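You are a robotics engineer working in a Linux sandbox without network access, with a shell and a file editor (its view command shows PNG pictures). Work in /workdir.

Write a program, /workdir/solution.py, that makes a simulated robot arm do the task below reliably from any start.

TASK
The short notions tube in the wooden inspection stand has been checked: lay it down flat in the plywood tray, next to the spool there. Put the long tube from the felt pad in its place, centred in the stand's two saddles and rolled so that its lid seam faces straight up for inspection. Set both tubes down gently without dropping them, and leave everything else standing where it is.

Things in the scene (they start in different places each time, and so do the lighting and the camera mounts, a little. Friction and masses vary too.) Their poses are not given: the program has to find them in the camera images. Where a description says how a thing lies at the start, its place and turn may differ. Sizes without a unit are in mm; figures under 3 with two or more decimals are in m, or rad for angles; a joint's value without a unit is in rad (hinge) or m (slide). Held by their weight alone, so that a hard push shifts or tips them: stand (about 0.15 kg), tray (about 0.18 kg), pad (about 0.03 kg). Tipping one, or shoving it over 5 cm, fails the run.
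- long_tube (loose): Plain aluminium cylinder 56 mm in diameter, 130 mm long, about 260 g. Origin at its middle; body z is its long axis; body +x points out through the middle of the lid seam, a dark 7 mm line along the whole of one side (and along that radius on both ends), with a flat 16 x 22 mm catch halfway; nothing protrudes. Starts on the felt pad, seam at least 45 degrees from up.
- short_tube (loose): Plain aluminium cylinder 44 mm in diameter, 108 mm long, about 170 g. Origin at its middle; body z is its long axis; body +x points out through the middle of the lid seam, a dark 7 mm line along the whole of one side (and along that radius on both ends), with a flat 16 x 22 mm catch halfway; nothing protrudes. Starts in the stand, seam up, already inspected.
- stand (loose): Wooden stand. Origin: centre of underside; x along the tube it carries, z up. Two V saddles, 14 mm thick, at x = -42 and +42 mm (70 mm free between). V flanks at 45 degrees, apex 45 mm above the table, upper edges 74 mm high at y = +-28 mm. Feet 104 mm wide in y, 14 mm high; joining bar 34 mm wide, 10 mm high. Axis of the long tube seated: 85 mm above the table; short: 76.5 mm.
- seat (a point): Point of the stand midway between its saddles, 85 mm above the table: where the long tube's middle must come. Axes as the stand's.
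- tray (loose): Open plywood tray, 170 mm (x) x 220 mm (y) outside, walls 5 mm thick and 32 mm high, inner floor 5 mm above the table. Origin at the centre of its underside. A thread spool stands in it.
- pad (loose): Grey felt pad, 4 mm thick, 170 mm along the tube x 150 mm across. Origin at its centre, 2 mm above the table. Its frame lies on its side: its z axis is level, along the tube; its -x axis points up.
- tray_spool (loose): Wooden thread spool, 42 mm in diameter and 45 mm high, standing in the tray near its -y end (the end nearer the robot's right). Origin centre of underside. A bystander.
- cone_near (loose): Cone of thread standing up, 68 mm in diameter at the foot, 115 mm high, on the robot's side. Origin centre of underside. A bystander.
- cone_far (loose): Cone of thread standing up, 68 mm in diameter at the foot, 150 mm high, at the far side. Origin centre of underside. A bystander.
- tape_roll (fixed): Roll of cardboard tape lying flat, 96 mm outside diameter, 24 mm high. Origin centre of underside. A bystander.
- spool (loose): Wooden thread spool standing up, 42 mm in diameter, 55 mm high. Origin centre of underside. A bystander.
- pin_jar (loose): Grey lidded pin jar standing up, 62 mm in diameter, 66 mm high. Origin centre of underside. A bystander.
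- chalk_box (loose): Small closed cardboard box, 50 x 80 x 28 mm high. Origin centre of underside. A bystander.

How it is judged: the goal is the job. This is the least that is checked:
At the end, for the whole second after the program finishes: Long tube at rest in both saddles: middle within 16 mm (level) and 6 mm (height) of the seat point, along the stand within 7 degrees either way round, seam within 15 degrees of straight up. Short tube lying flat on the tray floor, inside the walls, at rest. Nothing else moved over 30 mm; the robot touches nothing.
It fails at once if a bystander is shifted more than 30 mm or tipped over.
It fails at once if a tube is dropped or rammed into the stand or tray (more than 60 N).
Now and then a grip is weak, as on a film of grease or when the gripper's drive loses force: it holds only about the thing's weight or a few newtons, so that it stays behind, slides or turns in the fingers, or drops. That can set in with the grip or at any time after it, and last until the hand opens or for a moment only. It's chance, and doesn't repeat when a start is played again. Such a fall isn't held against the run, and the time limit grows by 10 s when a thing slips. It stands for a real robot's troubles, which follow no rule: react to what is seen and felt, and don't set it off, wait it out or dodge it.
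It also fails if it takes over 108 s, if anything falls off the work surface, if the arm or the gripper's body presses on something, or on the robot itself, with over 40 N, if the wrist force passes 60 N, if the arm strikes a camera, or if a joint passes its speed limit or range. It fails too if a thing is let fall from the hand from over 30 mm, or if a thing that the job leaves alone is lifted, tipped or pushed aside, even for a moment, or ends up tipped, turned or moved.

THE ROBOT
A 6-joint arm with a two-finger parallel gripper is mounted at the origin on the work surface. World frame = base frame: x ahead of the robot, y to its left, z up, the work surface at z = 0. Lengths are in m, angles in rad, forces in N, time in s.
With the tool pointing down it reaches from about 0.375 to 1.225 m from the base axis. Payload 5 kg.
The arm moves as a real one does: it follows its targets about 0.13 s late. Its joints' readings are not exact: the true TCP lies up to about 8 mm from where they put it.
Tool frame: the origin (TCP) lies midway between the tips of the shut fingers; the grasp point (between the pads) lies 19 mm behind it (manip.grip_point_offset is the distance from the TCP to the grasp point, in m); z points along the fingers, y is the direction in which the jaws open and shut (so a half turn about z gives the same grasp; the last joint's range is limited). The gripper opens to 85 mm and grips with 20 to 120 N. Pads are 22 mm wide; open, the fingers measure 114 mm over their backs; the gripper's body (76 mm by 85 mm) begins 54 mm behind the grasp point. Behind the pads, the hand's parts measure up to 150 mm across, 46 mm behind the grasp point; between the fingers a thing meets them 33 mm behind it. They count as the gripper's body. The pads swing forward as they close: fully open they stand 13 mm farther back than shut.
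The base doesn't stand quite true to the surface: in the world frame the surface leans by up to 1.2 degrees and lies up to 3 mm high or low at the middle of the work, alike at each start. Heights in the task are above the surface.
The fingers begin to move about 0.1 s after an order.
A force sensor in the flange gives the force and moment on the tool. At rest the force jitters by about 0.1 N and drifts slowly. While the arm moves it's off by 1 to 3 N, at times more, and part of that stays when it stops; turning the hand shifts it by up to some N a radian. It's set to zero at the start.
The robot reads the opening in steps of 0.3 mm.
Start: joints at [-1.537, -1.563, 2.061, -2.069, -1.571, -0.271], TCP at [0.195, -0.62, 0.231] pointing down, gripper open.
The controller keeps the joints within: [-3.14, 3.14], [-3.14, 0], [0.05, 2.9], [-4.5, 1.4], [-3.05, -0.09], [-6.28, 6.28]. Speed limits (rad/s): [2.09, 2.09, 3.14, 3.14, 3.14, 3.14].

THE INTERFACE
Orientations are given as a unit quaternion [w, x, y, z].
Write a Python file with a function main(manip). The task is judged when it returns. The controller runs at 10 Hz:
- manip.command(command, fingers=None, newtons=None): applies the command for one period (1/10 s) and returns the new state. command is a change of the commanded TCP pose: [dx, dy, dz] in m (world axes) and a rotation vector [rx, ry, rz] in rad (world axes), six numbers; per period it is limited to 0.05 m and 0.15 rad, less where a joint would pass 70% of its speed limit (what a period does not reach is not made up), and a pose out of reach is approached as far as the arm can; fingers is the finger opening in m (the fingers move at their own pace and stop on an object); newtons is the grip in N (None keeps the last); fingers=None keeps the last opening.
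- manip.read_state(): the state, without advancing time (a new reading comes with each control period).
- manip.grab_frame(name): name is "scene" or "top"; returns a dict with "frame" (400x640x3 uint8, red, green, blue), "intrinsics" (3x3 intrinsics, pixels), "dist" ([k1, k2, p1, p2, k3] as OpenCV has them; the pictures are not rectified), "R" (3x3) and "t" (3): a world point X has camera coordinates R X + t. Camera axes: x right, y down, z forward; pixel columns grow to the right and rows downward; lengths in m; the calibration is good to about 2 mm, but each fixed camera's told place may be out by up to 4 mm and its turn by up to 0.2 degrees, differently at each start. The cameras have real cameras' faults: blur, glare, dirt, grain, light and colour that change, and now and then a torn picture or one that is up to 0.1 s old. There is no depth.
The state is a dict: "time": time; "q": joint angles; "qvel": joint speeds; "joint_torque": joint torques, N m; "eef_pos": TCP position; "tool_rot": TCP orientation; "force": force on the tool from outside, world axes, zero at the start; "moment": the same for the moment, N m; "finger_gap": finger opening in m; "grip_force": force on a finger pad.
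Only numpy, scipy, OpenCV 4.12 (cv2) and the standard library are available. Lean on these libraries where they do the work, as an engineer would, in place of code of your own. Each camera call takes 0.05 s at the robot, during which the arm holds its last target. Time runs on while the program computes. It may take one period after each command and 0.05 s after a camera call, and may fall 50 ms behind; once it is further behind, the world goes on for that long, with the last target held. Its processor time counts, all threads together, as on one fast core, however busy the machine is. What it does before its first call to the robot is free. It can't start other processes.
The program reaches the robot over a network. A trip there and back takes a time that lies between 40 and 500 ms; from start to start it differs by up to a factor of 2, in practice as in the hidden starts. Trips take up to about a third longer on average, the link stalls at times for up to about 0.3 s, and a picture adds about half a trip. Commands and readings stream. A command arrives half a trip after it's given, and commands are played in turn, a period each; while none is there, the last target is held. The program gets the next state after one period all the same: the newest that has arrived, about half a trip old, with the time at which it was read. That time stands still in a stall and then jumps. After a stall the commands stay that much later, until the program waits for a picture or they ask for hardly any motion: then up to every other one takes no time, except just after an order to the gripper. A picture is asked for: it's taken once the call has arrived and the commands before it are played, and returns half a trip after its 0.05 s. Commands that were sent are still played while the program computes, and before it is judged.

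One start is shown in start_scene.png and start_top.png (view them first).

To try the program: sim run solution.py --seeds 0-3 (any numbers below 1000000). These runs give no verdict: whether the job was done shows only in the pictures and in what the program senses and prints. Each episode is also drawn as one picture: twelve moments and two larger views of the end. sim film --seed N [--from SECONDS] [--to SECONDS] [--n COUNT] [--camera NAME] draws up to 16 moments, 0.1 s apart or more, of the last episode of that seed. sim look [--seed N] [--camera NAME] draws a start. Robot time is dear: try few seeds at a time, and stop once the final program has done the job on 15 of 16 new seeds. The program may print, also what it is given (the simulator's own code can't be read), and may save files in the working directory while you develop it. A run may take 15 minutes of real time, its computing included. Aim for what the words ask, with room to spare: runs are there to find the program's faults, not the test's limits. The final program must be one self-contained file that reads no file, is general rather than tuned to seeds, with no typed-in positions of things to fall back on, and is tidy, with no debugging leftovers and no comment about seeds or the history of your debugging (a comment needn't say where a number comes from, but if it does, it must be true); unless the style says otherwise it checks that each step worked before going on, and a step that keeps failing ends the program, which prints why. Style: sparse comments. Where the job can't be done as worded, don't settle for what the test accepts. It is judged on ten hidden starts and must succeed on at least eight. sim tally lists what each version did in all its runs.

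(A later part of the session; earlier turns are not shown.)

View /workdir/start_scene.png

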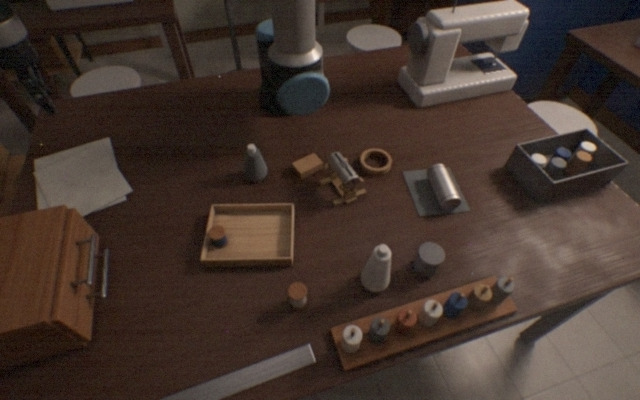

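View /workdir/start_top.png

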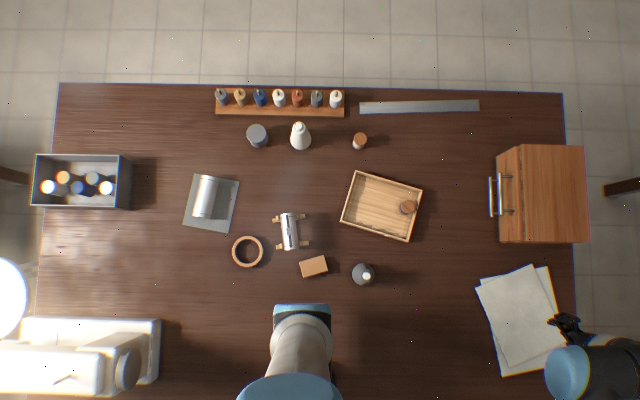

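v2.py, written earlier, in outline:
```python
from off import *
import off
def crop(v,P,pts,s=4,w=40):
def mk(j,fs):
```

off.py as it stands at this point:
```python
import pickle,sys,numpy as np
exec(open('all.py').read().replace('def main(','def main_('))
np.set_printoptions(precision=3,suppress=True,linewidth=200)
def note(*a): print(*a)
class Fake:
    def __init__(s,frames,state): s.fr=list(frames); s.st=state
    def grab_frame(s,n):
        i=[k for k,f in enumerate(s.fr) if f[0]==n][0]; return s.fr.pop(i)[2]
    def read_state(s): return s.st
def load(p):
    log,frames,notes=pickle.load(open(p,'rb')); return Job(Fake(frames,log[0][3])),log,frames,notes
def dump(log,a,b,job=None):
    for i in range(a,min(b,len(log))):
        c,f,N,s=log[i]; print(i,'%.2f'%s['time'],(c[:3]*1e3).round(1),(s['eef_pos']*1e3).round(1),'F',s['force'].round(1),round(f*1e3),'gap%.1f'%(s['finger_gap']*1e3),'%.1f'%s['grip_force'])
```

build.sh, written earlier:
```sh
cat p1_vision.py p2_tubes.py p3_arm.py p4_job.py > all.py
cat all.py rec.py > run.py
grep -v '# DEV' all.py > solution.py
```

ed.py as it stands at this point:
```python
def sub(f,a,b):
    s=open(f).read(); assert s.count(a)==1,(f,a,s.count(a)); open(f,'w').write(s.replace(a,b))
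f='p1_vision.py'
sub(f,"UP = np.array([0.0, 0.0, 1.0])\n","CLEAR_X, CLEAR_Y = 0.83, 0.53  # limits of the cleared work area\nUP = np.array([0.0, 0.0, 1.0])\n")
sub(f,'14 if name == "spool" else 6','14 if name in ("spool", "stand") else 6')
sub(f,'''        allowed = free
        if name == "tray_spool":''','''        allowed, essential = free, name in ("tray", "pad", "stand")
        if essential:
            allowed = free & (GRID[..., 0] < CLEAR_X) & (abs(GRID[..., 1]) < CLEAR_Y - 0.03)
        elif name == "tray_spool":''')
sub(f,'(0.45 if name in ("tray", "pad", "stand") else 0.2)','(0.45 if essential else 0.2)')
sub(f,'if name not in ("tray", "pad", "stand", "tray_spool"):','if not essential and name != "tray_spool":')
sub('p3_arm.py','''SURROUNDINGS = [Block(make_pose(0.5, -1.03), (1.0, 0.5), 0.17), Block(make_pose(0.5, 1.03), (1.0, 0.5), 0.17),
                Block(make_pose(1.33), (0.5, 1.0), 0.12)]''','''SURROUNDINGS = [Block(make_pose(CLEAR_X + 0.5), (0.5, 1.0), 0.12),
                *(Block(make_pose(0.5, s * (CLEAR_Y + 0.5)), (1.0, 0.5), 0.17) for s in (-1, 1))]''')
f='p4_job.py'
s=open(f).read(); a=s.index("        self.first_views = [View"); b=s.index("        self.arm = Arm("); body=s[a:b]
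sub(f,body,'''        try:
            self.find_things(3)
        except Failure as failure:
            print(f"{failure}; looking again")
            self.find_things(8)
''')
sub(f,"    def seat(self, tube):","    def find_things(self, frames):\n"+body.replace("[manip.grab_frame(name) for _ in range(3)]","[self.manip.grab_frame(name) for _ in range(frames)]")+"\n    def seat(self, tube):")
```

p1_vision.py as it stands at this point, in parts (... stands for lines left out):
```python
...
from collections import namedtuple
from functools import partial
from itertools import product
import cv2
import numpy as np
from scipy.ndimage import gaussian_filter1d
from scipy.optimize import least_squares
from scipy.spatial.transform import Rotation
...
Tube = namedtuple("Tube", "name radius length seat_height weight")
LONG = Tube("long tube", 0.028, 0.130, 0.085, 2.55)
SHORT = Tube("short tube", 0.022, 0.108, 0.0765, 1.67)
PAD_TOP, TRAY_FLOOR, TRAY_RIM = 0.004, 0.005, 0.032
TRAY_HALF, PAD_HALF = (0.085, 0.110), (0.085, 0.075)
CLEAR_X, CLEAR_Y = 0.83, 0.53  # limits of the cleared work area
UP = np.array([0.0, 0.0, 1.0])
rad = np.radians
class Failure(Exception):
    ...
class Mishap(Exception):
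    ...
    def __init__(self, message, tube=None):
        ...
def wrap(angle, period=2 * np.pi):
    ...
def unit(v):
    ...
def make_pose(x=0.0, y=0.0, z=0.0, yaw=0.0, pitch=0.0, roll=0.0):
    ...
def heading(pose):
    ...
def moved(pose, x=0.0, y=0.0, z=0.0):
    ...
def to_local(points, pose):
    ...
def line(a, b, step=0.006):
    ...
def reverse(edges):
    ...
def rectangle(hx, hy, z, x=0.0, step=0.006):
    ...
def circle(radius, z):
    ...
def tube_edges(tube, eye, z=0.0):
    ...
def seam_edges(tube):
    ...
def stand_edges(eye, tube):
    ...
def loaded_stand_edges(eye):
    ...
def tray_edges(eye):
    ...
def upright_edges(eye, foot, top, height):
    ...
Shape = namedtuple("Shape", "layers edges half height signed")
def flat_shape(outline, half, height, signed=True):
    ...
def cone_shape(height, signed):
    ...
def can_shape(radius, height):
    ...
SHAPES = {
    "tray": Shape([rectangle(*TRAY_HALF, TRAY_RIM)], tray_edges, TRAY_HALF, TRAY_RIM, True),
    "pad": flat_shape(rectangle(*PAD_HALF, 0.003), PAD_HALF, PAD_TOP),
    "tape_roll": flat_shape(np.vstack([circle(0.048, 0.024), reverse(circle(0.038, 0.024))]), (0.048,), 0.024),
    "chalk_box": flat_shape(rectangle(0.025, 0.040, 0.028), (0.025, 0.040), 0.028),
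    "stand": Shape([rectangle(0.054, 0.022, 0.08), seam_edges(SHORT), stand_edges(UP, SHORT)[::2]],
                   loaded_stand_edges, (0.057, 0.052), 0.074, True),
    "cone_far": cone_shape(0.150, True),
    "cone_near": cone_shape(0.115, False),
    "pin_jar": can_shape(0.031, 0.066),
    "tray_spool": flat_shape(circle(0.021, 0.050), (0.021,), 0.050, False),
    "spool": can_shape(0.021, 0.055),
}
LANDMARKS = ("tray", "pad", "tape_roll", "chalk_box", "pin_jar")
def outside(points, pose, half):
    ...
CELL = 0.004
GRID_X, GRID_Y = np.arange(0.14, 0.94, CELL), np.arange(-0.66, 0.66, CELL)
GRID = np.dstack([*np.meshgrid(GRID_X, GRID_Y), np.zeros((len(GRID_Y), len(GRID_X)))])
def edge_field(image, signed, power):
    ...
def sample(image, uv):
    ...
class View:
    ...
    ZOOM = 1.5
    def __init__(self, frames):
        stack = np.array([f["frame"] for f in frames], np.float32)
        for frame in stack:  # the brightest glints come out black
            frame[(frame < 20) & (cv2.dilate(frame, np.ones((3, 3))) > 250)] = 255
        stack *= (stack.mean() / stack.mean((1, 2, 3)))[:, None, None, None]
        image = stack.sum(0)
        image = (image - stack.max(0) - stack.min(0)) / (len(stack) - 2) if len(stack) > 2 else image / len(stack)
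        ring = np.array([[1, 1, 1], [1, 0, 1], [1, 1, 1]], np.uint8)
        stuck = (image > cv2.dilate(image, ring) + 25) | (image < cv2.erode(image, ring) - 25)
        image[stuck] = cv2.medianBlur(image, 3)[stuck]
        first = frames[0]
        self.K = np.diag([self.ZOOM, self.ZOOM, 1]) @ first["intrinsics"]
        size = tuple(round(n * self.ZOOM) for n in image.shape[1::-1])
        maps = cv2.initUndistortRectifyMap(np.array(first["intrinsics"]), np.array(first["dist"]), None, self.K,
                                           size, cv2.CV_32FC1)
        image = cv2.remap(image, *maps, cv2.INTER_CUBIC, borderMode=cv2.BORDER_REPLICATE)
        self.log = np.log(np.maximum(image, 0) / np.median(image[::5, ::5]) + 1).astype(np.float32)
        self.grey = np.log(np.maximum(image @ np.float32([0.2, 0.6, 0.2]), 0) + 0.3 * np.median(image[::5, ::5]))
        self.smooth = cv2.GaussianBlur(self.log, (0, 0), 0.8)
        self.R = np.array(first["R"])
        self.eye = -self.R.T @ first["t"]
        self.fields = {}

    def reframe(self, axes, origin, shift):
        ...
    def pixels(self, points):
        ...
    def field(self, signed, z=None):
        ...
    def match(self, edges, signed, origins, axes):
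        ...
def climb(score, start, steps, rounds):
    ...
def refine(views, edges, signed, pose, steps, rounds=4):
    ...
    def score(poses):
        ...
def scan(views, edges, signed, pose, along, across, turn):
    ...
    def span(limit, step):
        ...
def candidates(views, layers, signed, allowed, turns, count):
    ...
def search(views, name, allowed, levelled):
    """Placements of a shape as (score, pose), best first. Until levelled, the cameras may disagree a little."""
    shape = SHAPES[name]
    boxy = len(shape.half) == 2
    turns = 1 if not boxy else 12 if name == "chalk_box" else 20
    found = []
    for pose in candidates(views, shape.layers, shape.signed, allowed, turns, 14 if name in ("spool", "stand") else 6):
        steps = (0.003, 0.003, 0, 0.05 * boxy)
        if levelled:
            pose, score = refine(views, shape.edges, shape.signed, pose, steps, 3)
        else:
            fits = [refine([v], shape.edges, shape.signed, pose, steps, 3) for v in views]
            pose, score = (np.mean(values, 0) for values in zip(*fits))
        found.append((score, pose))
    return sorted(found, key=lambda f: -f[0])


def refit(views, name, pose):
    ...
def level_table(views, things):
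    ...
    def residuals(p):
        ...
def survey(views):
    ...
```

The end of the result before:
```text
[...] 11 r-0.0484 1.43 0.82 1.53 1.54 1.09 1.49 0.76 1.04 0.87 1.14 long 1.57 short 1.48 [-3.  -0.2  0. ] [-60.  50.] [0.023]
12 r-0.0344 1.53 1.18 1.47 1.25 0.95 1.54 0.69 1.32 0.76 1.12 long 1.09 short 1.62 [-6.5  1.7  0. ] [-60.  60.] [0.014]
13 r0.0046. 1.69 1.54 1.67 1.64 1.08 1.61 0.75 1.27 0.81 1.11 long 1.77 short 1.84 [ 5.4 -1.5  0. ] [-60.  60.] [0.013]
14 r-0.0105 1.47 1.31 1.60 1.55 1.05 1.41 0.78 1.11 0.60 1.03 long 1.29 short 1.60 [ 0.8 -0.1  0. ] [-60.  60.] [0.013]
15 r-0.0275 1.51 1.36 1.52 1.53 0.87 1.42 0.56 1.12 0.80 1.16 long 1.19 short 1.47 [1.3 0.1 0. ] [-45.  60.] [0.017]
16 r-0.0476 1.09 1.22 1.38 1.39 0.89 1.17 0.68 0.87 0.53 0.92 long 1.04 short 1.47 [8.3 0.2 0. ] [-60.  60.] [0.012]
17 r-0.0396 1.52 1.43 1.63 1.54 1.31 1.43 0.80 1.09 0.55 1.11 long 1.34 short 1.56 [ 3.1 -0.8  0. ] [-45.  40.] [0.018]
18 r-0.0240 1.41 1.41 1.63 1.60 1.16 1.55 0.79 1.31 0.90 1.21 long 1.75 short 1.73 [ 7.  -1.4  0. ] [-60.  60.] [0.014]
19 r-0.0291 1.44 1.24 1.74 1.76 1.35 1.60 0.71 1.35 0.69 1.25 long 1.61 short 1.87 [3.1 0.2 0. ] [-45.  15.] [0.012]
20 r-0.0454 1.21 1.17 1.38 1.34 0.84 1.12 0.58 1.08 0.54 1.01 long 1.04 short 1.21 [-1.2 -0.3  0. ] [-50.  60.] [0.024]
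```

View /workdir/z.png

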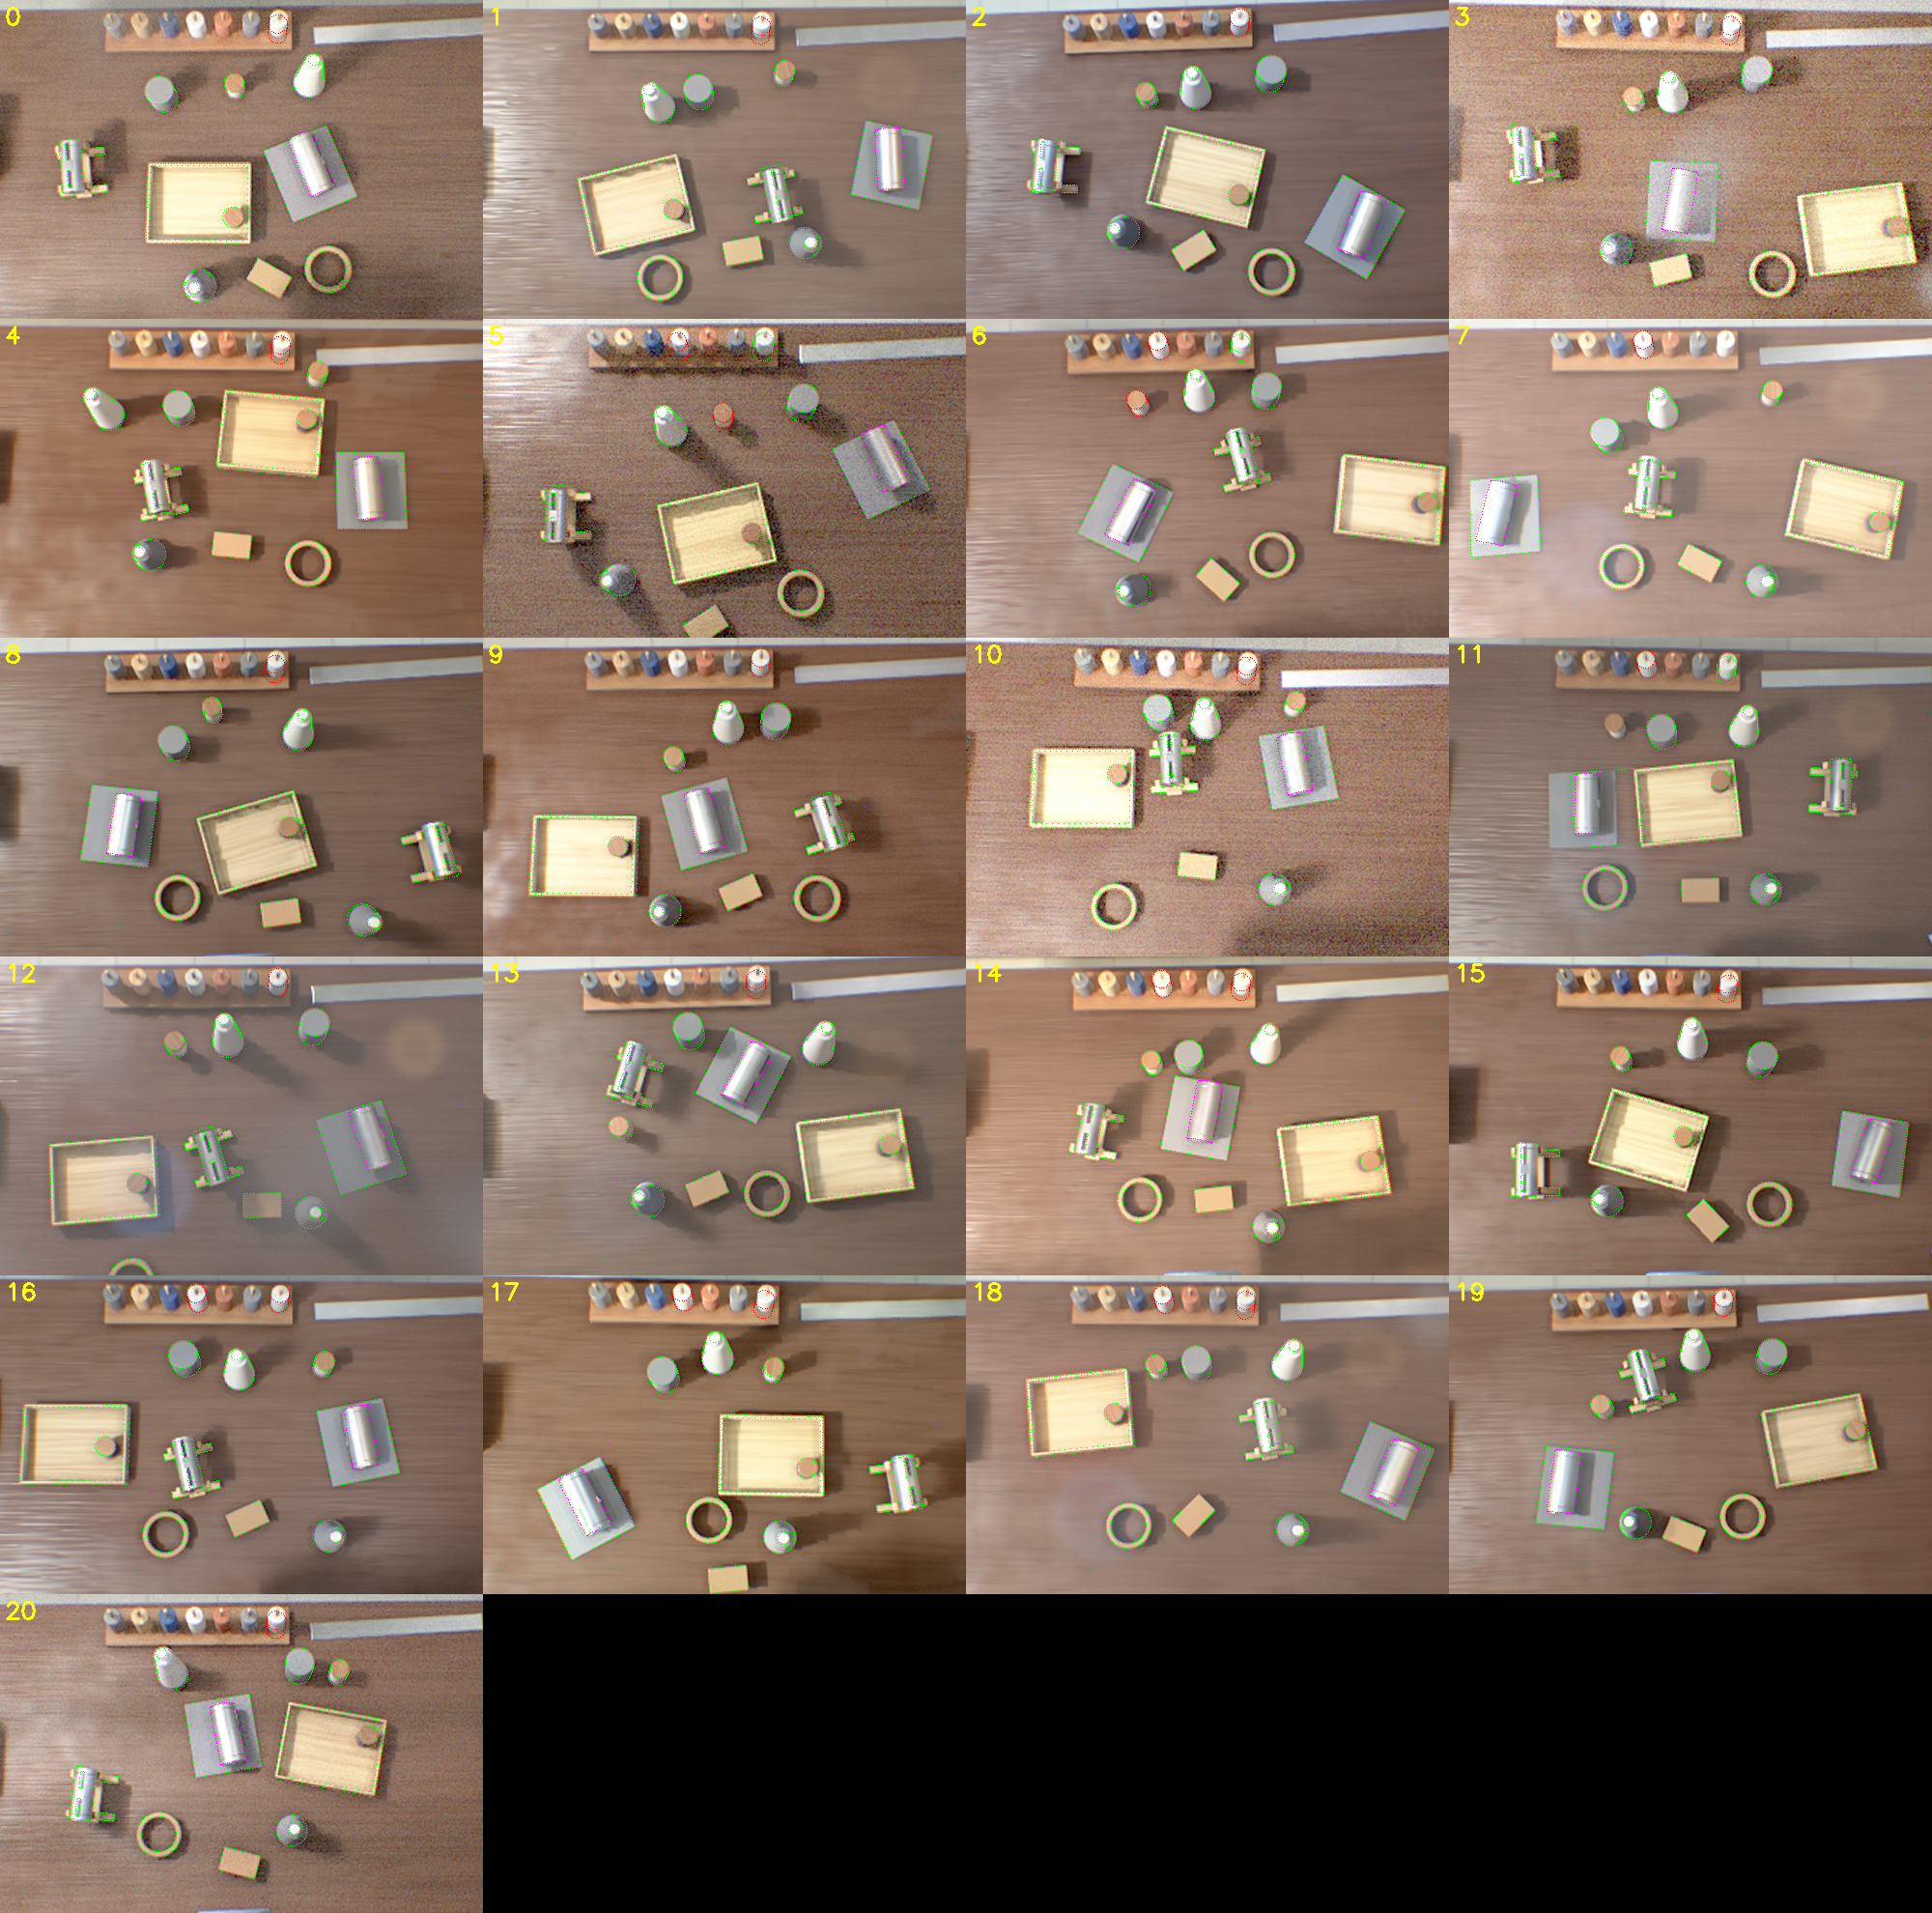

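```bash
cd /workdir && cat > t.py <<'E'
from v2 import *
import off,glob,os
st=pickle.load(open('data/r-0.0469.pkl','rb'))[0][0][3]
_s=off.search; S={}
def search(v,n,a,l): r=_s(v,n,a,l); S[n]=r; return r
off.search=search
for p in sorted(glob.glob('data/g*.pkl'))+sorted(glob.glob('data/r*.pkl')):
    d=pickle.load(open(p,'rb')); fr=[(c,0,f) for c in d for f in d[c]] if 'g' in p[5] else d[1]
    j=Job(Fake(fr,st)); V=j.first_views
    g=[np.median(abs(v.log-cv2.GaussianBlur(v.log,(0,0),1.5)))*1e3 for v in V]
    sp=[(round(float(s),2),q[:2].round(2).tolist()) for s,q in S['spool'] if q[0]<.86][:2]
    print(p[5:13],'grain %.1f %.1f'%tuple(g),'long %.2f stand %.2f pad %.2f'%(fit_tube(V,LONG,j.tubes[LONG],0,0)[1],S['stand'][0][0],S['pad'][0][0]),(to_local(j.tubes[LONG][:3],j.things['pad'])*1e3).round()[:2],'spool best %.2f'%S['spool'][0][0],sp)
    if '0484' in p: print([(round(float(s),2),q[[0,1,3]].round(3).tolist()) for s,q in S['pad']])
E
python3 t.py
```

```text
g00.pkl grain 3.2 13.0 long 1.46 stand 1.17 pad 1.48 [-0. 17.] spool best 1.28 [(1.28, [0.78, -0.01]), (0.86, [0.58, 0.63])]
g01.pkl grain 3.1 9.4 long 1.43 stand 0.78 pad 1.27 [-10.   9.] spool best 1.29 [(1.29, [0.72, -0.12]), (0.79, [0.58, 0.63])]
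g02.pkl grain 2.6 13.7 long 1.17 stand 1.28 pad 1.47 [11. 15.] spool best 1.22 [(1.22, [0.75, 0.18]), (0.77, [0.58, 0.62])]
g03.pkl grain 5.4 9.1 long 1.39 stand 1.02 pad 1.38 [14.  9.] spool best 1.05 [(1.01, [0.76, 0.12]), (0.7, [0.17, 0.47])]
g04.pkl grain 4.0 15.7 long 1.29 stand 0.97 pad 1.28 [-3. 19.] spool best 1.15 [(1.15, [0.76, 0.0]), (0.75, [0.58, 0.62])]
g05.pkl grain 13.0 11.1 long 1.10 stand 1.05 pad 1.20 [ 5. -5.] spool best 1.01 [(1.01, [0.76, -0.15]), (0.71, [0.17, 0.49])]
g06.pkl grain 15.3 8.4 long 1.20 stand 0.99 pad 1.12 [-13.  12.] spool best 0.94 [(0.94, [0.77, -0.16]), (0.68, [0.58, 0.62])]
g07.pkl grain 8.0 8.0 long 0.93 stand 1.10 pad 1.34 [-5. 13.] spool best 1.26 [(1.26, [0.76, 0.02]), (0.63, [0.16, 0.49])]
g08.pkl grain 3.4 33.4 long 1.21 stand 1.05 pad 1.16 [ 2. -0.] spool best 1.03 [(1.03, [0.69, 0.13]), (0.71, [0.58, 0.62])]
g09.pkl grain 7.0 7.3 long 1.25 stand 1.21 pad 1.49 [-2. 10.] spool best 1.22 [(1.22, [0.74, 0.01]), (0.69, [0.59, 0.62])]
r-0.0075 grain 9.6 12.6 long 0.94 stand 0.85 pad 1.21 [16. 18.] spool best 1.07 [(1.07, [0.74, 0.03]), (0.71, [0.59, 0.62])]
r-0.0093 grain 11.7 21.3 long 1.16 stand 0.79 pad 1.17 [14. -7.] spool best 0.87 [(0.87, [0.75, 0.02]), (0.68, [0.58, 0.62])]
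r-0.0105 grain 3.2 9.5 long 1.29 stand 1.05 pad 1.31 [ 9. -9.] spool best 1.03 [(1.03, [0.71, 0.12]), (0.9, [0.59, 0.62])]
r-0.0122 grain 4.1 9.9 long 1.29 stand 0.77 pad 1.24 [-1. -0.] spool best 1.06 [(1.06, [0.8, -0.25]), (0.99, [0.8, -0.25])]
r-0.0127 grain 2.3 18.6 long 1.01 stand 0.84 pad 1.27 [  9. -16.] spool best 1.08 [(1.08, [0.77, -0.19]), (0.62, [0.58, 0.62])]
r-0.0134 grain 2.3 13.4 long 1.43 stand 0.97 pad 1.35 [3. 7.] spool best 1.14 [(1.14, [0.78, -0.18]), (0.73, [0.58, 0.62])]
r-0.0145 grain 6.4 16.0 long 1.25 stand 0.98 pad 1.23 [-0. -2.] spool best 1.14 [(1.14, [0.67, 0.11]), (0.74, [0.58, 0.62])]
r-0.0167 grain 3.3 8.2 long 1.55 stand 1.06 pad 1.41 [ 3. 12.] spool best 1.20 [(1.2, [0.78, -0.13]), (0.89, [0.16, 0.49])]
r-0.0177 grain 20.2 32.4 long 0.58 stand 0.55 pad 0.92 [14. -7.] spool best 0.70 [(0.63, [0.72, 0.01]), (0.58, [0.58, 0.62])]
r-0.0193 grain 3.9 12.6 long 1.27 stand 1.10 pad 1.22 [-13.  14.] spool best 1.06 [(1.06, [0.75, -0.18]), (0.89, [0.58, 0.62])]
r-0.0198 grain 3.9 15.5 long 1.40 stand 1.27 pad 1.46 [ 3. 10.] spool best 1.10 [(1.1, [0.76, -0.11]), (0.77, [0.16, 0.47])]
r-0.0216 grain 13.9 8.2 long 1.03 stand 0.91 pad 1.26 [ 5. 23.] spool best 0.93 [(0.9, [0.74, 0.16]), (0.71, [0.16, 0.49])]
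r-0.0218 grain 4.4 22.4 long 1.19 stand 1.02 pad 1.25 [ 12. -21.] spool best 1.10 [(1.1, [0.79, -0.15]), (0.76, [0.59, 0.63])]
r-0.0224 grain 4.2 9.3 long 1.53 stand 1.28 pad 1.48 [-3. 11.] spool best 1.20 [(1.2, [0.82, -0.16]), (0.79, [0.17, 0.47])]
r-0.0240 grain 3.0 10.5 long 1.75 stand 1.16 pad 1.41 [-6. -9.] spool best 1.21 [(1.21, [0.74, 0.12]), (0.81, [0.58, 0.63])]
r-0.0261 grain 16.2 8.9 long 0.96 stand 0.62 pad 0.99 [-5.  4.] spool best 0.98 [(0.98, [0.72, 0.13]), (0.61, [0.17, 0.47])]
r-0.0265 grain 4.1 15.1 long 1.28 stand 0.97 pad 1.27 [-4. 18.] spool best 1.15 [(1.15, [0.76, 0.0]), (0.76, [0.58, 0.62])]
r-0.0275 grain 5.0 12.8 long 1.19 stand 0.87 pad 1.36 [-1.  6.] spool best 1.16 [(1.16, [0.72, 0.16]), (0.8, [0.59, 0.62])]
r-0.0283 grain 3.3 20.8 long 0.98 stand 1.08 pad 1.32 [-14.  17.] spool best 1.16 [(1.16, [0.78, -0.1]), (0.61, [0.57, 0.64])]
r-0.0291 grain 3.6 9.6 long 1.61 stand 1.35 pad 1.24 [ 7. 18.] spool best 1.25 [(1.25, [0.66, 0.19]), (0.81, [0.58, 0.62])]
r-0.0292 grain 3.4 33.5 long 1.22 stand 1.04 pad 1.16 [ 1. -0.] spool best 1.03 [(1.03, [0.69, 0.13]), (0.7, [0.58, 0.62])]
r-0.0339 grain 3.8 28.2 long 0.91 stand 0.84 pad 1.30 [ 3. -7.] spool best 1.04 [(1.04, [0.69, 0.15]), (0.62, [0.17, 0.47])]
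r-0.0344 grain 4.1 10.0 long 1.09 stand 0.95 pad 1.18 [ 10. -21.] spool best 1.12 [(1.12, [0.75, 0.15]), (0.9, [0.58, 0.63])]
r-0.0354 grain 4.1 8.4 long 1.53 stand 1.18 pad 1.19 [  5. -16.] spool best 1.14 [(1.08, [0.76, 0.15]), (0.84, [0.58, 0.62])]
r-0.0356 grain 15.3 14.0 long 0.95 stand 0.88 pad 1.12 [-0. 12.] spool best 0.88 [(0.88, [0.8, -0.19]), (0.55, [0.57, 0.64])]
r-0.0396 grain 4.1 12.4 long 1.34 stand 1.31 pad 1.43 [  6. -10.] spool best 1.11 [(1.11, [0.73, -0.1]), (0.89, [0.58, 0.62])]
r-0.0400 grain 4.6 7.4 long 1.60 stand 1.16 pad 1.45 [ 8. -4.] spool best 1.14 [(1.04, [0.77, 0.03]), (0.92, [0.59, 0.63])]
r-0.0402 grain 3.6 8.5 long 1.76 stand 1.11 pad 1.56 [-2.  3.] spool best 1.46 [(1.46, [0.8, -0.14]), (0.86, [0.17, 0.47])]
r-0.0422 grain 3.9 22.8 long 1.37 stand 1.21 pad 1.26 [-3. -9.] spool best 1.06 [(1.06, [0.74, 0.0]), (0.76, [0.58, 0.62])]
r-0.0445 grain 17.1 13.7 long 1.10 stand 0.81 pad 1.06 [1. 2.] spool best 0.91 [(0.91, [0.78, 0.03]), (0.54, [0.17, 0.47])]
r-0.0454 grain 13.1 12.5 long 1.04 stand 0.84 pad 1.17 [ -7. -13.] spool best 1.01 [(1.01, [0.77, -0.22]), (0.58, [0.17, 0.47])]
r-0.0469 grain 15.2 8.4 long 1.19 stand 0.98 pad 1.13 [-13.  11.] spool best 0.95 [(0.95, [0.77, -0.16]), (0.67, [0.58, 0.62])]
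r-0.0476 grain 4.7 33.7 long 1.04 stand 0.89 pad 1.22 [ 4. -3.] spool best 0.92 [(0.92, [0.74, -0.18]), (0.7, [0.17, 0.48])]
r-0.0478 grain 6.2 11.8 long 1.33 stand 0.87 pad 1.29 [-8. -0.] spool best 1.07 [(1.07, [0.77, -0.14]), (0.68, [0.16, 0.48])]
r-0.0480 grain 5.8 34.2 long 1.18 stand 0.70 pad 1.06 [ 10. -20.] spool best 0.91 [(0.91, [0.78, 0.02]), (0.6, [0.59, 0.62])]
r-0.0484 grain 4.7 10.4 long 1.57 stand 1.09 pad 0.82 [ 5. 35.] spool best 1.14 [(0.9, [0.58, 0.63]), (0.77, [0.16, 0.6])]
[(0.82, [0.564, 0.192, 0.095]), (0.76, [0.516, 0.187, 0.112]), (0.65, [0.559, 0.306, 0.0]), (0.58, [0.53, 0.314, -1.583]), (0.46, [0.642, 0.463, -0.012]), (0.44, [0.403, 0.025, -1.464])]
r-0.0561 grain 4.9 12.0 long 1.51 stand 1.24 pad 1.39 [14. 11.] spool best 1.23 [(1.23, [0.72, 0.14]), (0.78, [0.17, 0.47])]
r-0.0587 grain 7.3 7.3 long 1.26 stand 1.21 pad 1.49 [-2. 10.] spool best 1.21 [(1.21, [0.74, 0.01]), (0.7, [0.59, 0.62])]
r0.0001. grain 3.9 13.0 long 1.45 stand 1.14 pad 1.33 [ -3. -18.] spool best 1.08 [(1.08, [0.79, 0.06]), (0.79, [0.58, 0.62])]
r0.0046. grain 4.1 4.9 long 1.77 stand 1.08 pad 1.54 [ -4. -11.] spool best 1.11 [(1.11, [0.57, 0.22]), (0.9, [0.16, 0.49])]
r0.0109. grain 3.6 11.3 long 1.45 stand 0.87 pad 1.44 [ 4. -7.] spool best 1.17 [(1.17, [0.73, 0.13]), (0.75, [0.64, 0.63])]
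```

```bash
cd /workdir && cat > t.py <<'E'
from v2 import *
fr=pickle.load(open('data/r-0.0484.pkl','rb'))[1]
V=[View([f[2] for f in fr if f[0]==c][:3]) for c in CAMERAS]
ok=(GRID[...,0]<.83)&(abs(GRID[...,1])<.5)
for vv in (V,V[:1],V[1:]):
    for n in ('tray','pad','spool'):
        print(n,[c[[0,1,3]].round(3).tolist() for c in candidates(vv,SHAPES[n].layers,True,ok,1 if n=='spool' else 20,5)])
ims=[]
for v in V:
    im=np.exp(v.log)-1; ims.append(((im/np.percentile(im,99.5)).clip(0,1)**.7*255).astype(np.uint8)[...,::-1])
cv2.imwrite('z.png',np.vstack(ims))
E
python3 t.py
```

View /workdir/z.png

```text
tray [[0.576, 0.008, 0.157], [0.568, 0.06, 0.157], [0.572, 0.032, 0.157], [0.552, 0.032, -1.414], [0.552, 0.004, -1.414]]
pad [[0.572, 0.008, -1.414], [0.568, 0.04, -1.414], [0.576, -0.02, -1.414], [0.564, 0.068, -1.414], [0.56, 0.092, -1.414]]
spool [[0.172, 0.476, -1.571], [0.612, 0.228, -1.571], [0.52, 0.22, -1.571], [0.58, -0.32, -1.571], [0.712, -0.108, -1.571]]
tray [[0.58, 0.008, 0.157], [0.56, 0.276, 0.0], [0.568, 0.068, 0.157], [0.576, 0.036, 0.157], [0.596, 0.04, -1.414]]
pad [[0.564, 0.244, 0.0], [0.584, 0.024, 0.157], [0.568, 0.036, -1.414], [0.592, 0.04, -1.414], [0.6, -0.016, -1.414]]
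spool [[0.772, -0.12, -1.571], [0.52, 0.228, -1.571], [0.172, 0.472, -1.571], [0.392, -0.176, -1.571], [0.616, 0.232, -1.571]]
tray [[0.572, 0.004, 0.157], [0.548, 0.028, -1.414], [0.568, 0.052, 0.157], [0.572, 0.028, 0.157], [0.552, -0.028, -1.414]]
pad [[0.568, 0.044, -1.414], [0.572, 0.008, -1.414], [0.572, -0.02, -1.414], [0.52, 0.188, 0.157], [0.54, 0.04, -1.414]]
spool [[0.708, -0.108, -1.571], [0.348, -0.168, -1.571], [0.612, 0.224, -1.571], [0.164, 0.476, -1.571], [0.516, 0.22, -1.571]]
```

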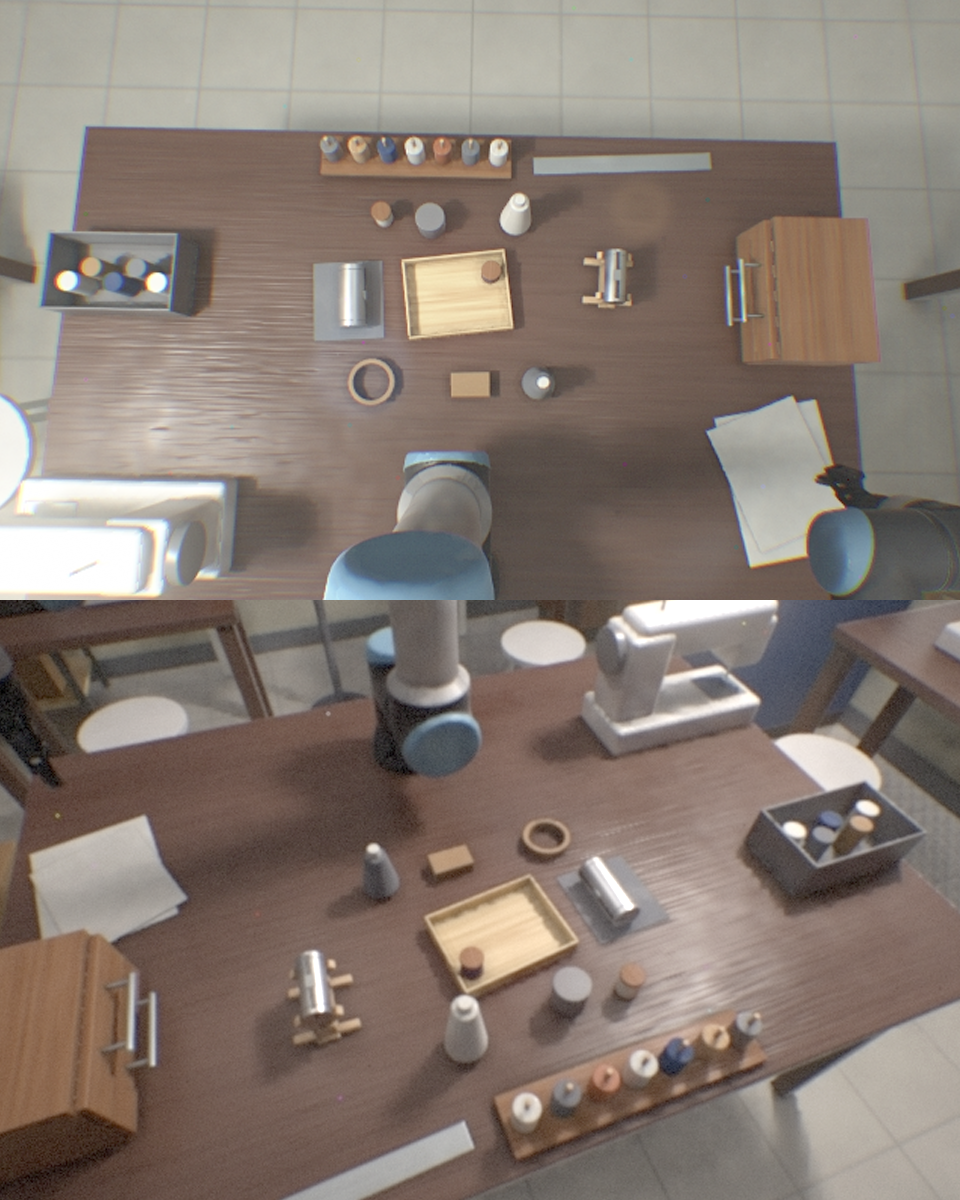

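```bash
cd /workdir && cp all.py all_old.py && cat > ed.py <<'E'
def sub(f,a,b):
    s=open(f).read(); assert s.count(a)==1,(f,a,s.count(a)); open(f,'w').write(s.replace(a,b))
f='p1_vision.py'
sub(f,'''    found = []
    for pose in candidates(views, shape.layers, shape.signed, allowed, turns, 14 if name in ("spool", "stand") else 6):
''','''    starts = candidates(views, shape.layers, shape.signed, allowed, turns, 10 if name in ("spool", "stand") else 6)
    starts += candidates(views[:1], shape.layers, shape.signed, allowed, turns, 3)  # the top camera meets less glare
    found = []
    for pose in starts:
''')
sub(f,'''        if essential:
            allowed = free & (GRID[..., 0] < CLEAR_X) & (abs(GRID[..., 1]) < CLEAR_Y - 0.03)
''','''        if essential or name == "spool":
            allowed = free & (GRID[..., 0] < CLEAR_X + 0.025) & (abs(GRID[..., 1]) < CLEAR_Y - 0.03)
''')
sub(f,'''        self.smooth = cv2.GaussianBlur(self.log, (0, 0), 0.8)
''','''        grain = np.median(abs(self.log - cv2.GaussianBlur(self.log, (0, 0), 1.5))[::5, ::5])
        self.smooth = cv2.GaussianBlur(self.log, (0, 0), np.clip(10 * np.sqrt(grain), 0.8, 1.6))
''')
E
python3 ed.py && sh build.sh && cat > t.py <<'E'
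import glob,os,pickle,time,numpy as np
N={};exec(open('off.py').read(),N); O={};exec(open('off.py').read().replace("'all.py'","'all_old.py'"),O)
N['note']=O['note']=lambda *a:0
np.set_printoptions(precision=1,suppress=True,linewidth=220)
st=pickle.load(open('data/r-0.0469.pkl','rb'))[0][0][3]
for p in sorted(glob.glob('data/g*.pkl'))+sorted(glob.glob('data/r*.pkl')):
    d=pickle.load(open(p,'rb')); fr=[(c,0,f) for c in d for f in d[c]] if 'g' in p[5] else d[1]
    t=time.process_time(); a=O['Job'](O['Fake'](fr,st)); t1=time.process_time(); b=N['Job'](N['Fake'](fr,st)); t2=time.process_time()
    W=lambda j,p:np.r_[(j.origin+j.axes@p[:3])*1e3,np.degrees(p[3])]
    df={k:round(np.linalg.norm((W(a,a.things[k])-W(b,b.things[k]))[:2])) for k in a.things}
    sc=lambda M,j:'%.2f %.2f'%(M['fit_tube'](j.first_views,M['LONG'],j.tubes[M['LONG']],0,0)[1],M['refine'](j.first_views,M['SHAPES']['stand'].edges,True,j.things['stand'],(0,0,0,0),1)[1])
    print(p[5:13],'%.1f %.1f'%(t1-t,t2-t1),'stand',W(b,b.things['stand'])-W(a,a.things['stand']),'long',W(b,b.tubes[N['LONG']])-W(a,a.tubes[O['LONG']]),sc(O,a),'>',sc(N,b),len(a.lookalikes),len(b.lookalikes),{k:v for k,v in df.items() if v>2})
E
python3 t.py
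```

```text
g00.pkl 1.4 2.3 stand [ 0.   0.1 -0.4 -0.1] long [-0.2  0.  -0.2 -0.1] 1.46 1.18 > 1.55 1.22 0 0 {}
g01.pkl 1.7 2.4 stand [ 0.3 -0.  -0.1 -0. ] long [ 0. -0.  0. -0.] 1.43 1.14 > 1.46 1.16 1 0 {}
g02.pkl 1.5 2.3 stand [ 0.   0.  -0.1  0. ] long [ 0.2  0.  -0.1 -0.3] 1.17 1.28 > 1.25 1.30 0 0 {}
g03.pkl 1.6 2.3 stand [-0.   0.2 -0.2  0. ] long [ 0.  -0.2 -0.   0. ] 1.39 0.84 > 1.43 0.83 2 0 {'spool': 236}
g04.pkl 1.6 2.5 stand [ 0.   0.   0.1 -0.1] long [-0.1 -0.   0.1  0.3] 1.29 0.94 > 1.39 0.97 3 2 {}
g05.pkl 1.7 2.4 stand [-0.2  0.  -0.   0.1] long [-0.   0.2  0.1 -0.5] 1.10 0.89 > 1.23 0.93 1 0 {}
g06.pkl 1.6 2.5 stand [-0.1 -0.   0.1 -0.1] long [-0.   0.   0.2  0.2] 1.20 0.85 > 1.31 0.89 2 0 {}
g07.pkl 1.6 2.3 stand [ 0.  -0.  -0.1  0.3] long [ 0.3 -0.3 -0.1  0. ] 0.93 1.14 > 0.95 1.15 0 0 {}
g08.pkl 1.6 2.3 stand [-0.   0.2 -0.   0. ] long [-0.7  0.4 -0.1  1.7] 1.21 0.93 > 1.46 1.03 2 0 {}
g09.pkl 1.6 2.3 stand [ 0.   0.1 -0.1 -0.1] long [ 0.2  0.  -0.1  0.1] 1.25 1.03 > 1.25 1.03 0 0 {}
r-0.0075 1.6 2.3 stand [ 0.   0.  -0.4  0. ] long [-0.2  0.3 -0.4  0. ] 0.94 0.89 > 1.06 0.94 0 0 {}
r-0.0093 1.5 2.4 stand [-0.1 -0.3  0.9 -0.4] long [0.2 0.4 0.2 0.1] 1.16 0.78 > 1.38 0.83 1 2 {'tray_spool': 40}
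r-0.0105 1.6 2.3 stand [-0.  -0.   0.4 -0.1] long [ 0.  -0.   0.1  0.1] 1.29 1.03 > 1.33 1.04 3 0 {}
r-0.0122 1.6 2.3 stand [ 0.   0.2 -0.1  0.3] long [-0.   0.3  0.1  0.3] 1.29 0.65 > 1.34 0.66 2 0 {}
r-0.0127 1.6 2.3 stand [-0.   0.3  0.1  0.2] long [-0.1  0.3  0.2 -0.1] 1.01 0.82 > 1.14 0.85 1 0 {}
r-0.0134 1.5 2.3 stand [-0.  -0.   0.2 -0.1] long [-0.  -0.   0.4 -0. ] 1.43 0.93 > 1.50 0.96 1 0 {}
r-0.0145 1.4 2.2 stand [-0.   0.3  0.1 -0.2] long [-0.   0.  -0.1 -0.1] 1.25 0.99 > 1.38 1.03 1 0 {}
r-0.0167 1.5 2.3 stand [0.2 0.  0.  0.1] long [0.2 0.  0.1 0. ] 1.55 1.09 > 1.58 1.09 1 0 {}
r-0.0177 1.5 2.3 stand [-0.3  0.4 -0.6 -0.1] long [0.1 1.7 1.  0.3] 0.58 0.53 > 0.93 0.68 3 0 {'spool': 177}
r-0.0193 1.5 2.2 stand [-0.2  0.  -0.3  0.3] long [-0.   0.1  0.2 -0.1] 1.27 0.99 > 1.34 1.03 3 0 {}
r-0.0198 1.5 2.2 stand [-0.   0.1  0.2  0.1] long [-0.2 -0.2  0.3 -0.1] 1.40 1.26 > 1.50 1.29 2 0 {}
r-0.0216 1.5 2.2 stand [-0.1  0.1  0.1  0.1] long [ 0.   0.   0.  -0.6] 1.03 0.94 > 1.16 1.01 1 1 {'spool': 275}
r-0.0218 1.5 2.3 stand [ 0.1 -0.   0.2 -0.1] long [0.2 0.2 0.1 0.1] 1.19 0.94 > 1.37 1.02 0 0 {}
r-0.0224 1.5 2.3 stand [ 0.1 -0.1  0.1 -0.1] long [ 0.2 -0.   0.1  0.1] 1.53 1.05 > 1.56 1.06 1 0 {}
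r-0.0240 1.3 2.0 stand [-0.   0.   0.1  0.1] long [0.3 0.3 0.3 0.4] 1.75 0.97 > 1.81 0.99 2 0 {}
r-0.0261 1.4 2.2 stand [ 0.  -0.2  0.3  0.1] long [0.2 0.  0.1 0.1] 0.96 0.52 > 1.08 0.58 1 0 {}
r-0.0265 1.6 2.4 stand [0.1 0.  0.1 0.2] long [-0.   0.2  0.1 -0.2] 1.28 0.93 > 1.36 0.97 1 2 {}
r-0.0275 1.6 2.5 stand [ 1.  -0.5  0.9  0.1] long [-0.3 -0.8 -0.4  0.9] 1.19 0.66 > 1.26 0.71 1 0 {}
r-0.0283 1.5 2.4 stand [ 0.   0.3 -0.5  0.1] long [ 0.1  0.2 -0.5  0.1] 0.98 1.00 > 1.12 1.05 0 0 {}
r-0.0291 1.5 2.3 stand [-0.  -0.  -0.1  0.2] long [-0.  -0.  -0.   0.4] 1.61 1.20 > 1.66 1.22 1 0 {}
r-0.0292 1.5 2.3 stand [ 0.3  0.  -0.1 -0. ] long [-0.1  0.1  0.2 -0.6] 1.22 0.92 > 1.45 1.02 2 0 {}
r-0.0339 1.5 2.3 stand [-0.1  0.  -0.3  0. ] long [-0.1  1.   0.   0.7] 0.91 0.82 > 1.06 0.92 0 0 {'tray_spool': 4}
r-0.0344 1.5 2.3 stand [ 0.  -0.  -0.1 -0.1] long [1.  0.4 0.1 2.6] 1.09 0.96 > 1.14 0.98 2 0 {}
r-0.0354 1.6 2.4 stand [-0. -0. -0.  0.] long [-0.  -0.   0.1 -0. ] 1.53 1.02 > 1.55 1.03 2 0 {'spool': 258}
r-0.0356 1.6 2.4 stand [-0.1  0.1 -0.1 -0.1] long [-0.2  0.   0.2  0.1] 0.95 0.70 > 1.17 0.76 1 0 {}
r-0.0396 1.6 2.5 stand [ 0.1  0.  -0.1  0. ] long [0.2 0.2 0.1 0. ] 1.34 1.20 > 1.40 1.25 2 0 {}
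r-0.0400 1.5 2.5 stand [-0.  -0.  -0.   0.1] long [ 0.3 -0.2 -0.   0. ] 1.60 0.95 > 1.62 0.96 3 2 {'spool': 167}
r-0.0402 1.5 2.5 stand [ 0.2  0.1  0.  -0.2] long [-0.  -0.  -0.1 -0.1] 1.76 0.94 > 1.78 0.95 0 0 {}
r-0.0422 1.6 2.4 stand [-0.  -0.  -0.2  0.1] long [-0.1 -0.1 -0.1 -0.2] 1.37 1.08 > 1.56 1.15 2 0 {}
r-0.0445 1.5 2.5 stand [-0.  -0.   0.4  0. ] long [ 0.5 -0.3  0.1 -0.4] 1.10 0.75 > 1.30 0.81 1 0 {}
r-0.0454 1.7 2.5 stand [-0.1  0.1 -0.3 -0.1] long [ 0.2 -0.5  0.1 -0.3] 1.04 0.77 > 1.19 0.81 1 0 {}
r-0.0469 1.6 2.5 stand [ 0.1  0.2 -0.2  0. ] long [-0.3  0.   0.3 -0.1] 1.19 0.85 > 1.29 0.89 1 0 {}
r-0.0476 1.6 2.3 stand [-0.3  0.2  0.3 -0.1] long [0.8 3.  0.1 5.7] 1.04 0.79 > 1.24 0.85 2 0 {}
r-0.0478 1.6 2.4 stand [-0.  -0.   0.2 -0.1] long [ 0.2  0.2  0.1 -0.3] 1.33 0.80 > 1.39 0.82 1 0 {}
r-0.0480 1.6 2.3 stand [-0.1 -0.1 -0.  -0.1] long [-0.2 -0.  -0.2  0. ] 1.18 0.66 > 1.35 0.75 2 0 {'cone_near': 7}
r-0.0484 1.5 2.5 stand [-0.1  0.2  0.2  0.1] long [-0.3  0.2 -0.1 -0.4] 1.57 1.07 > 1.61 1.12 1 2 {'pad': 52, 'spool': 904}
r-0.0561 1.6 2.5 stand [-0.  -0.   0.1  0.1] long [ 0.2  0.6 -0.6  0.4] 1.51 1.07 > 1.57 1.10 0 0 {}
r-0.0587 1.6 2.3 stand [ 0.3 -0.  -0.1 -0.4] long [ 0.2 -0.9  0.1  0.6] 1.26 1.03 > 1.27 1.04 1 0 {}
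r0.0001. 1.6 2.5 stand [0.1 0.2 0.6 0.2] long [ 0.2  0.3 -0.   0.3] 1.45 0.90 > 1.53 0.93 1 0 {}
r0.0046. 1.6 2.5 stand [-0.  -0.4  0.1 -0.1] long [-0.   0.   0.1 -0.1] 1.77 0.80 > 1.77 0.83 3 1 {}
r0.0109. 1.6 2.6 stand [ 0.1  0.1 -0.2 -0.2] long [0.3 0.  0.1 0. ] 1.45 0.78 > 1.50 0.80 1 0 {}
```

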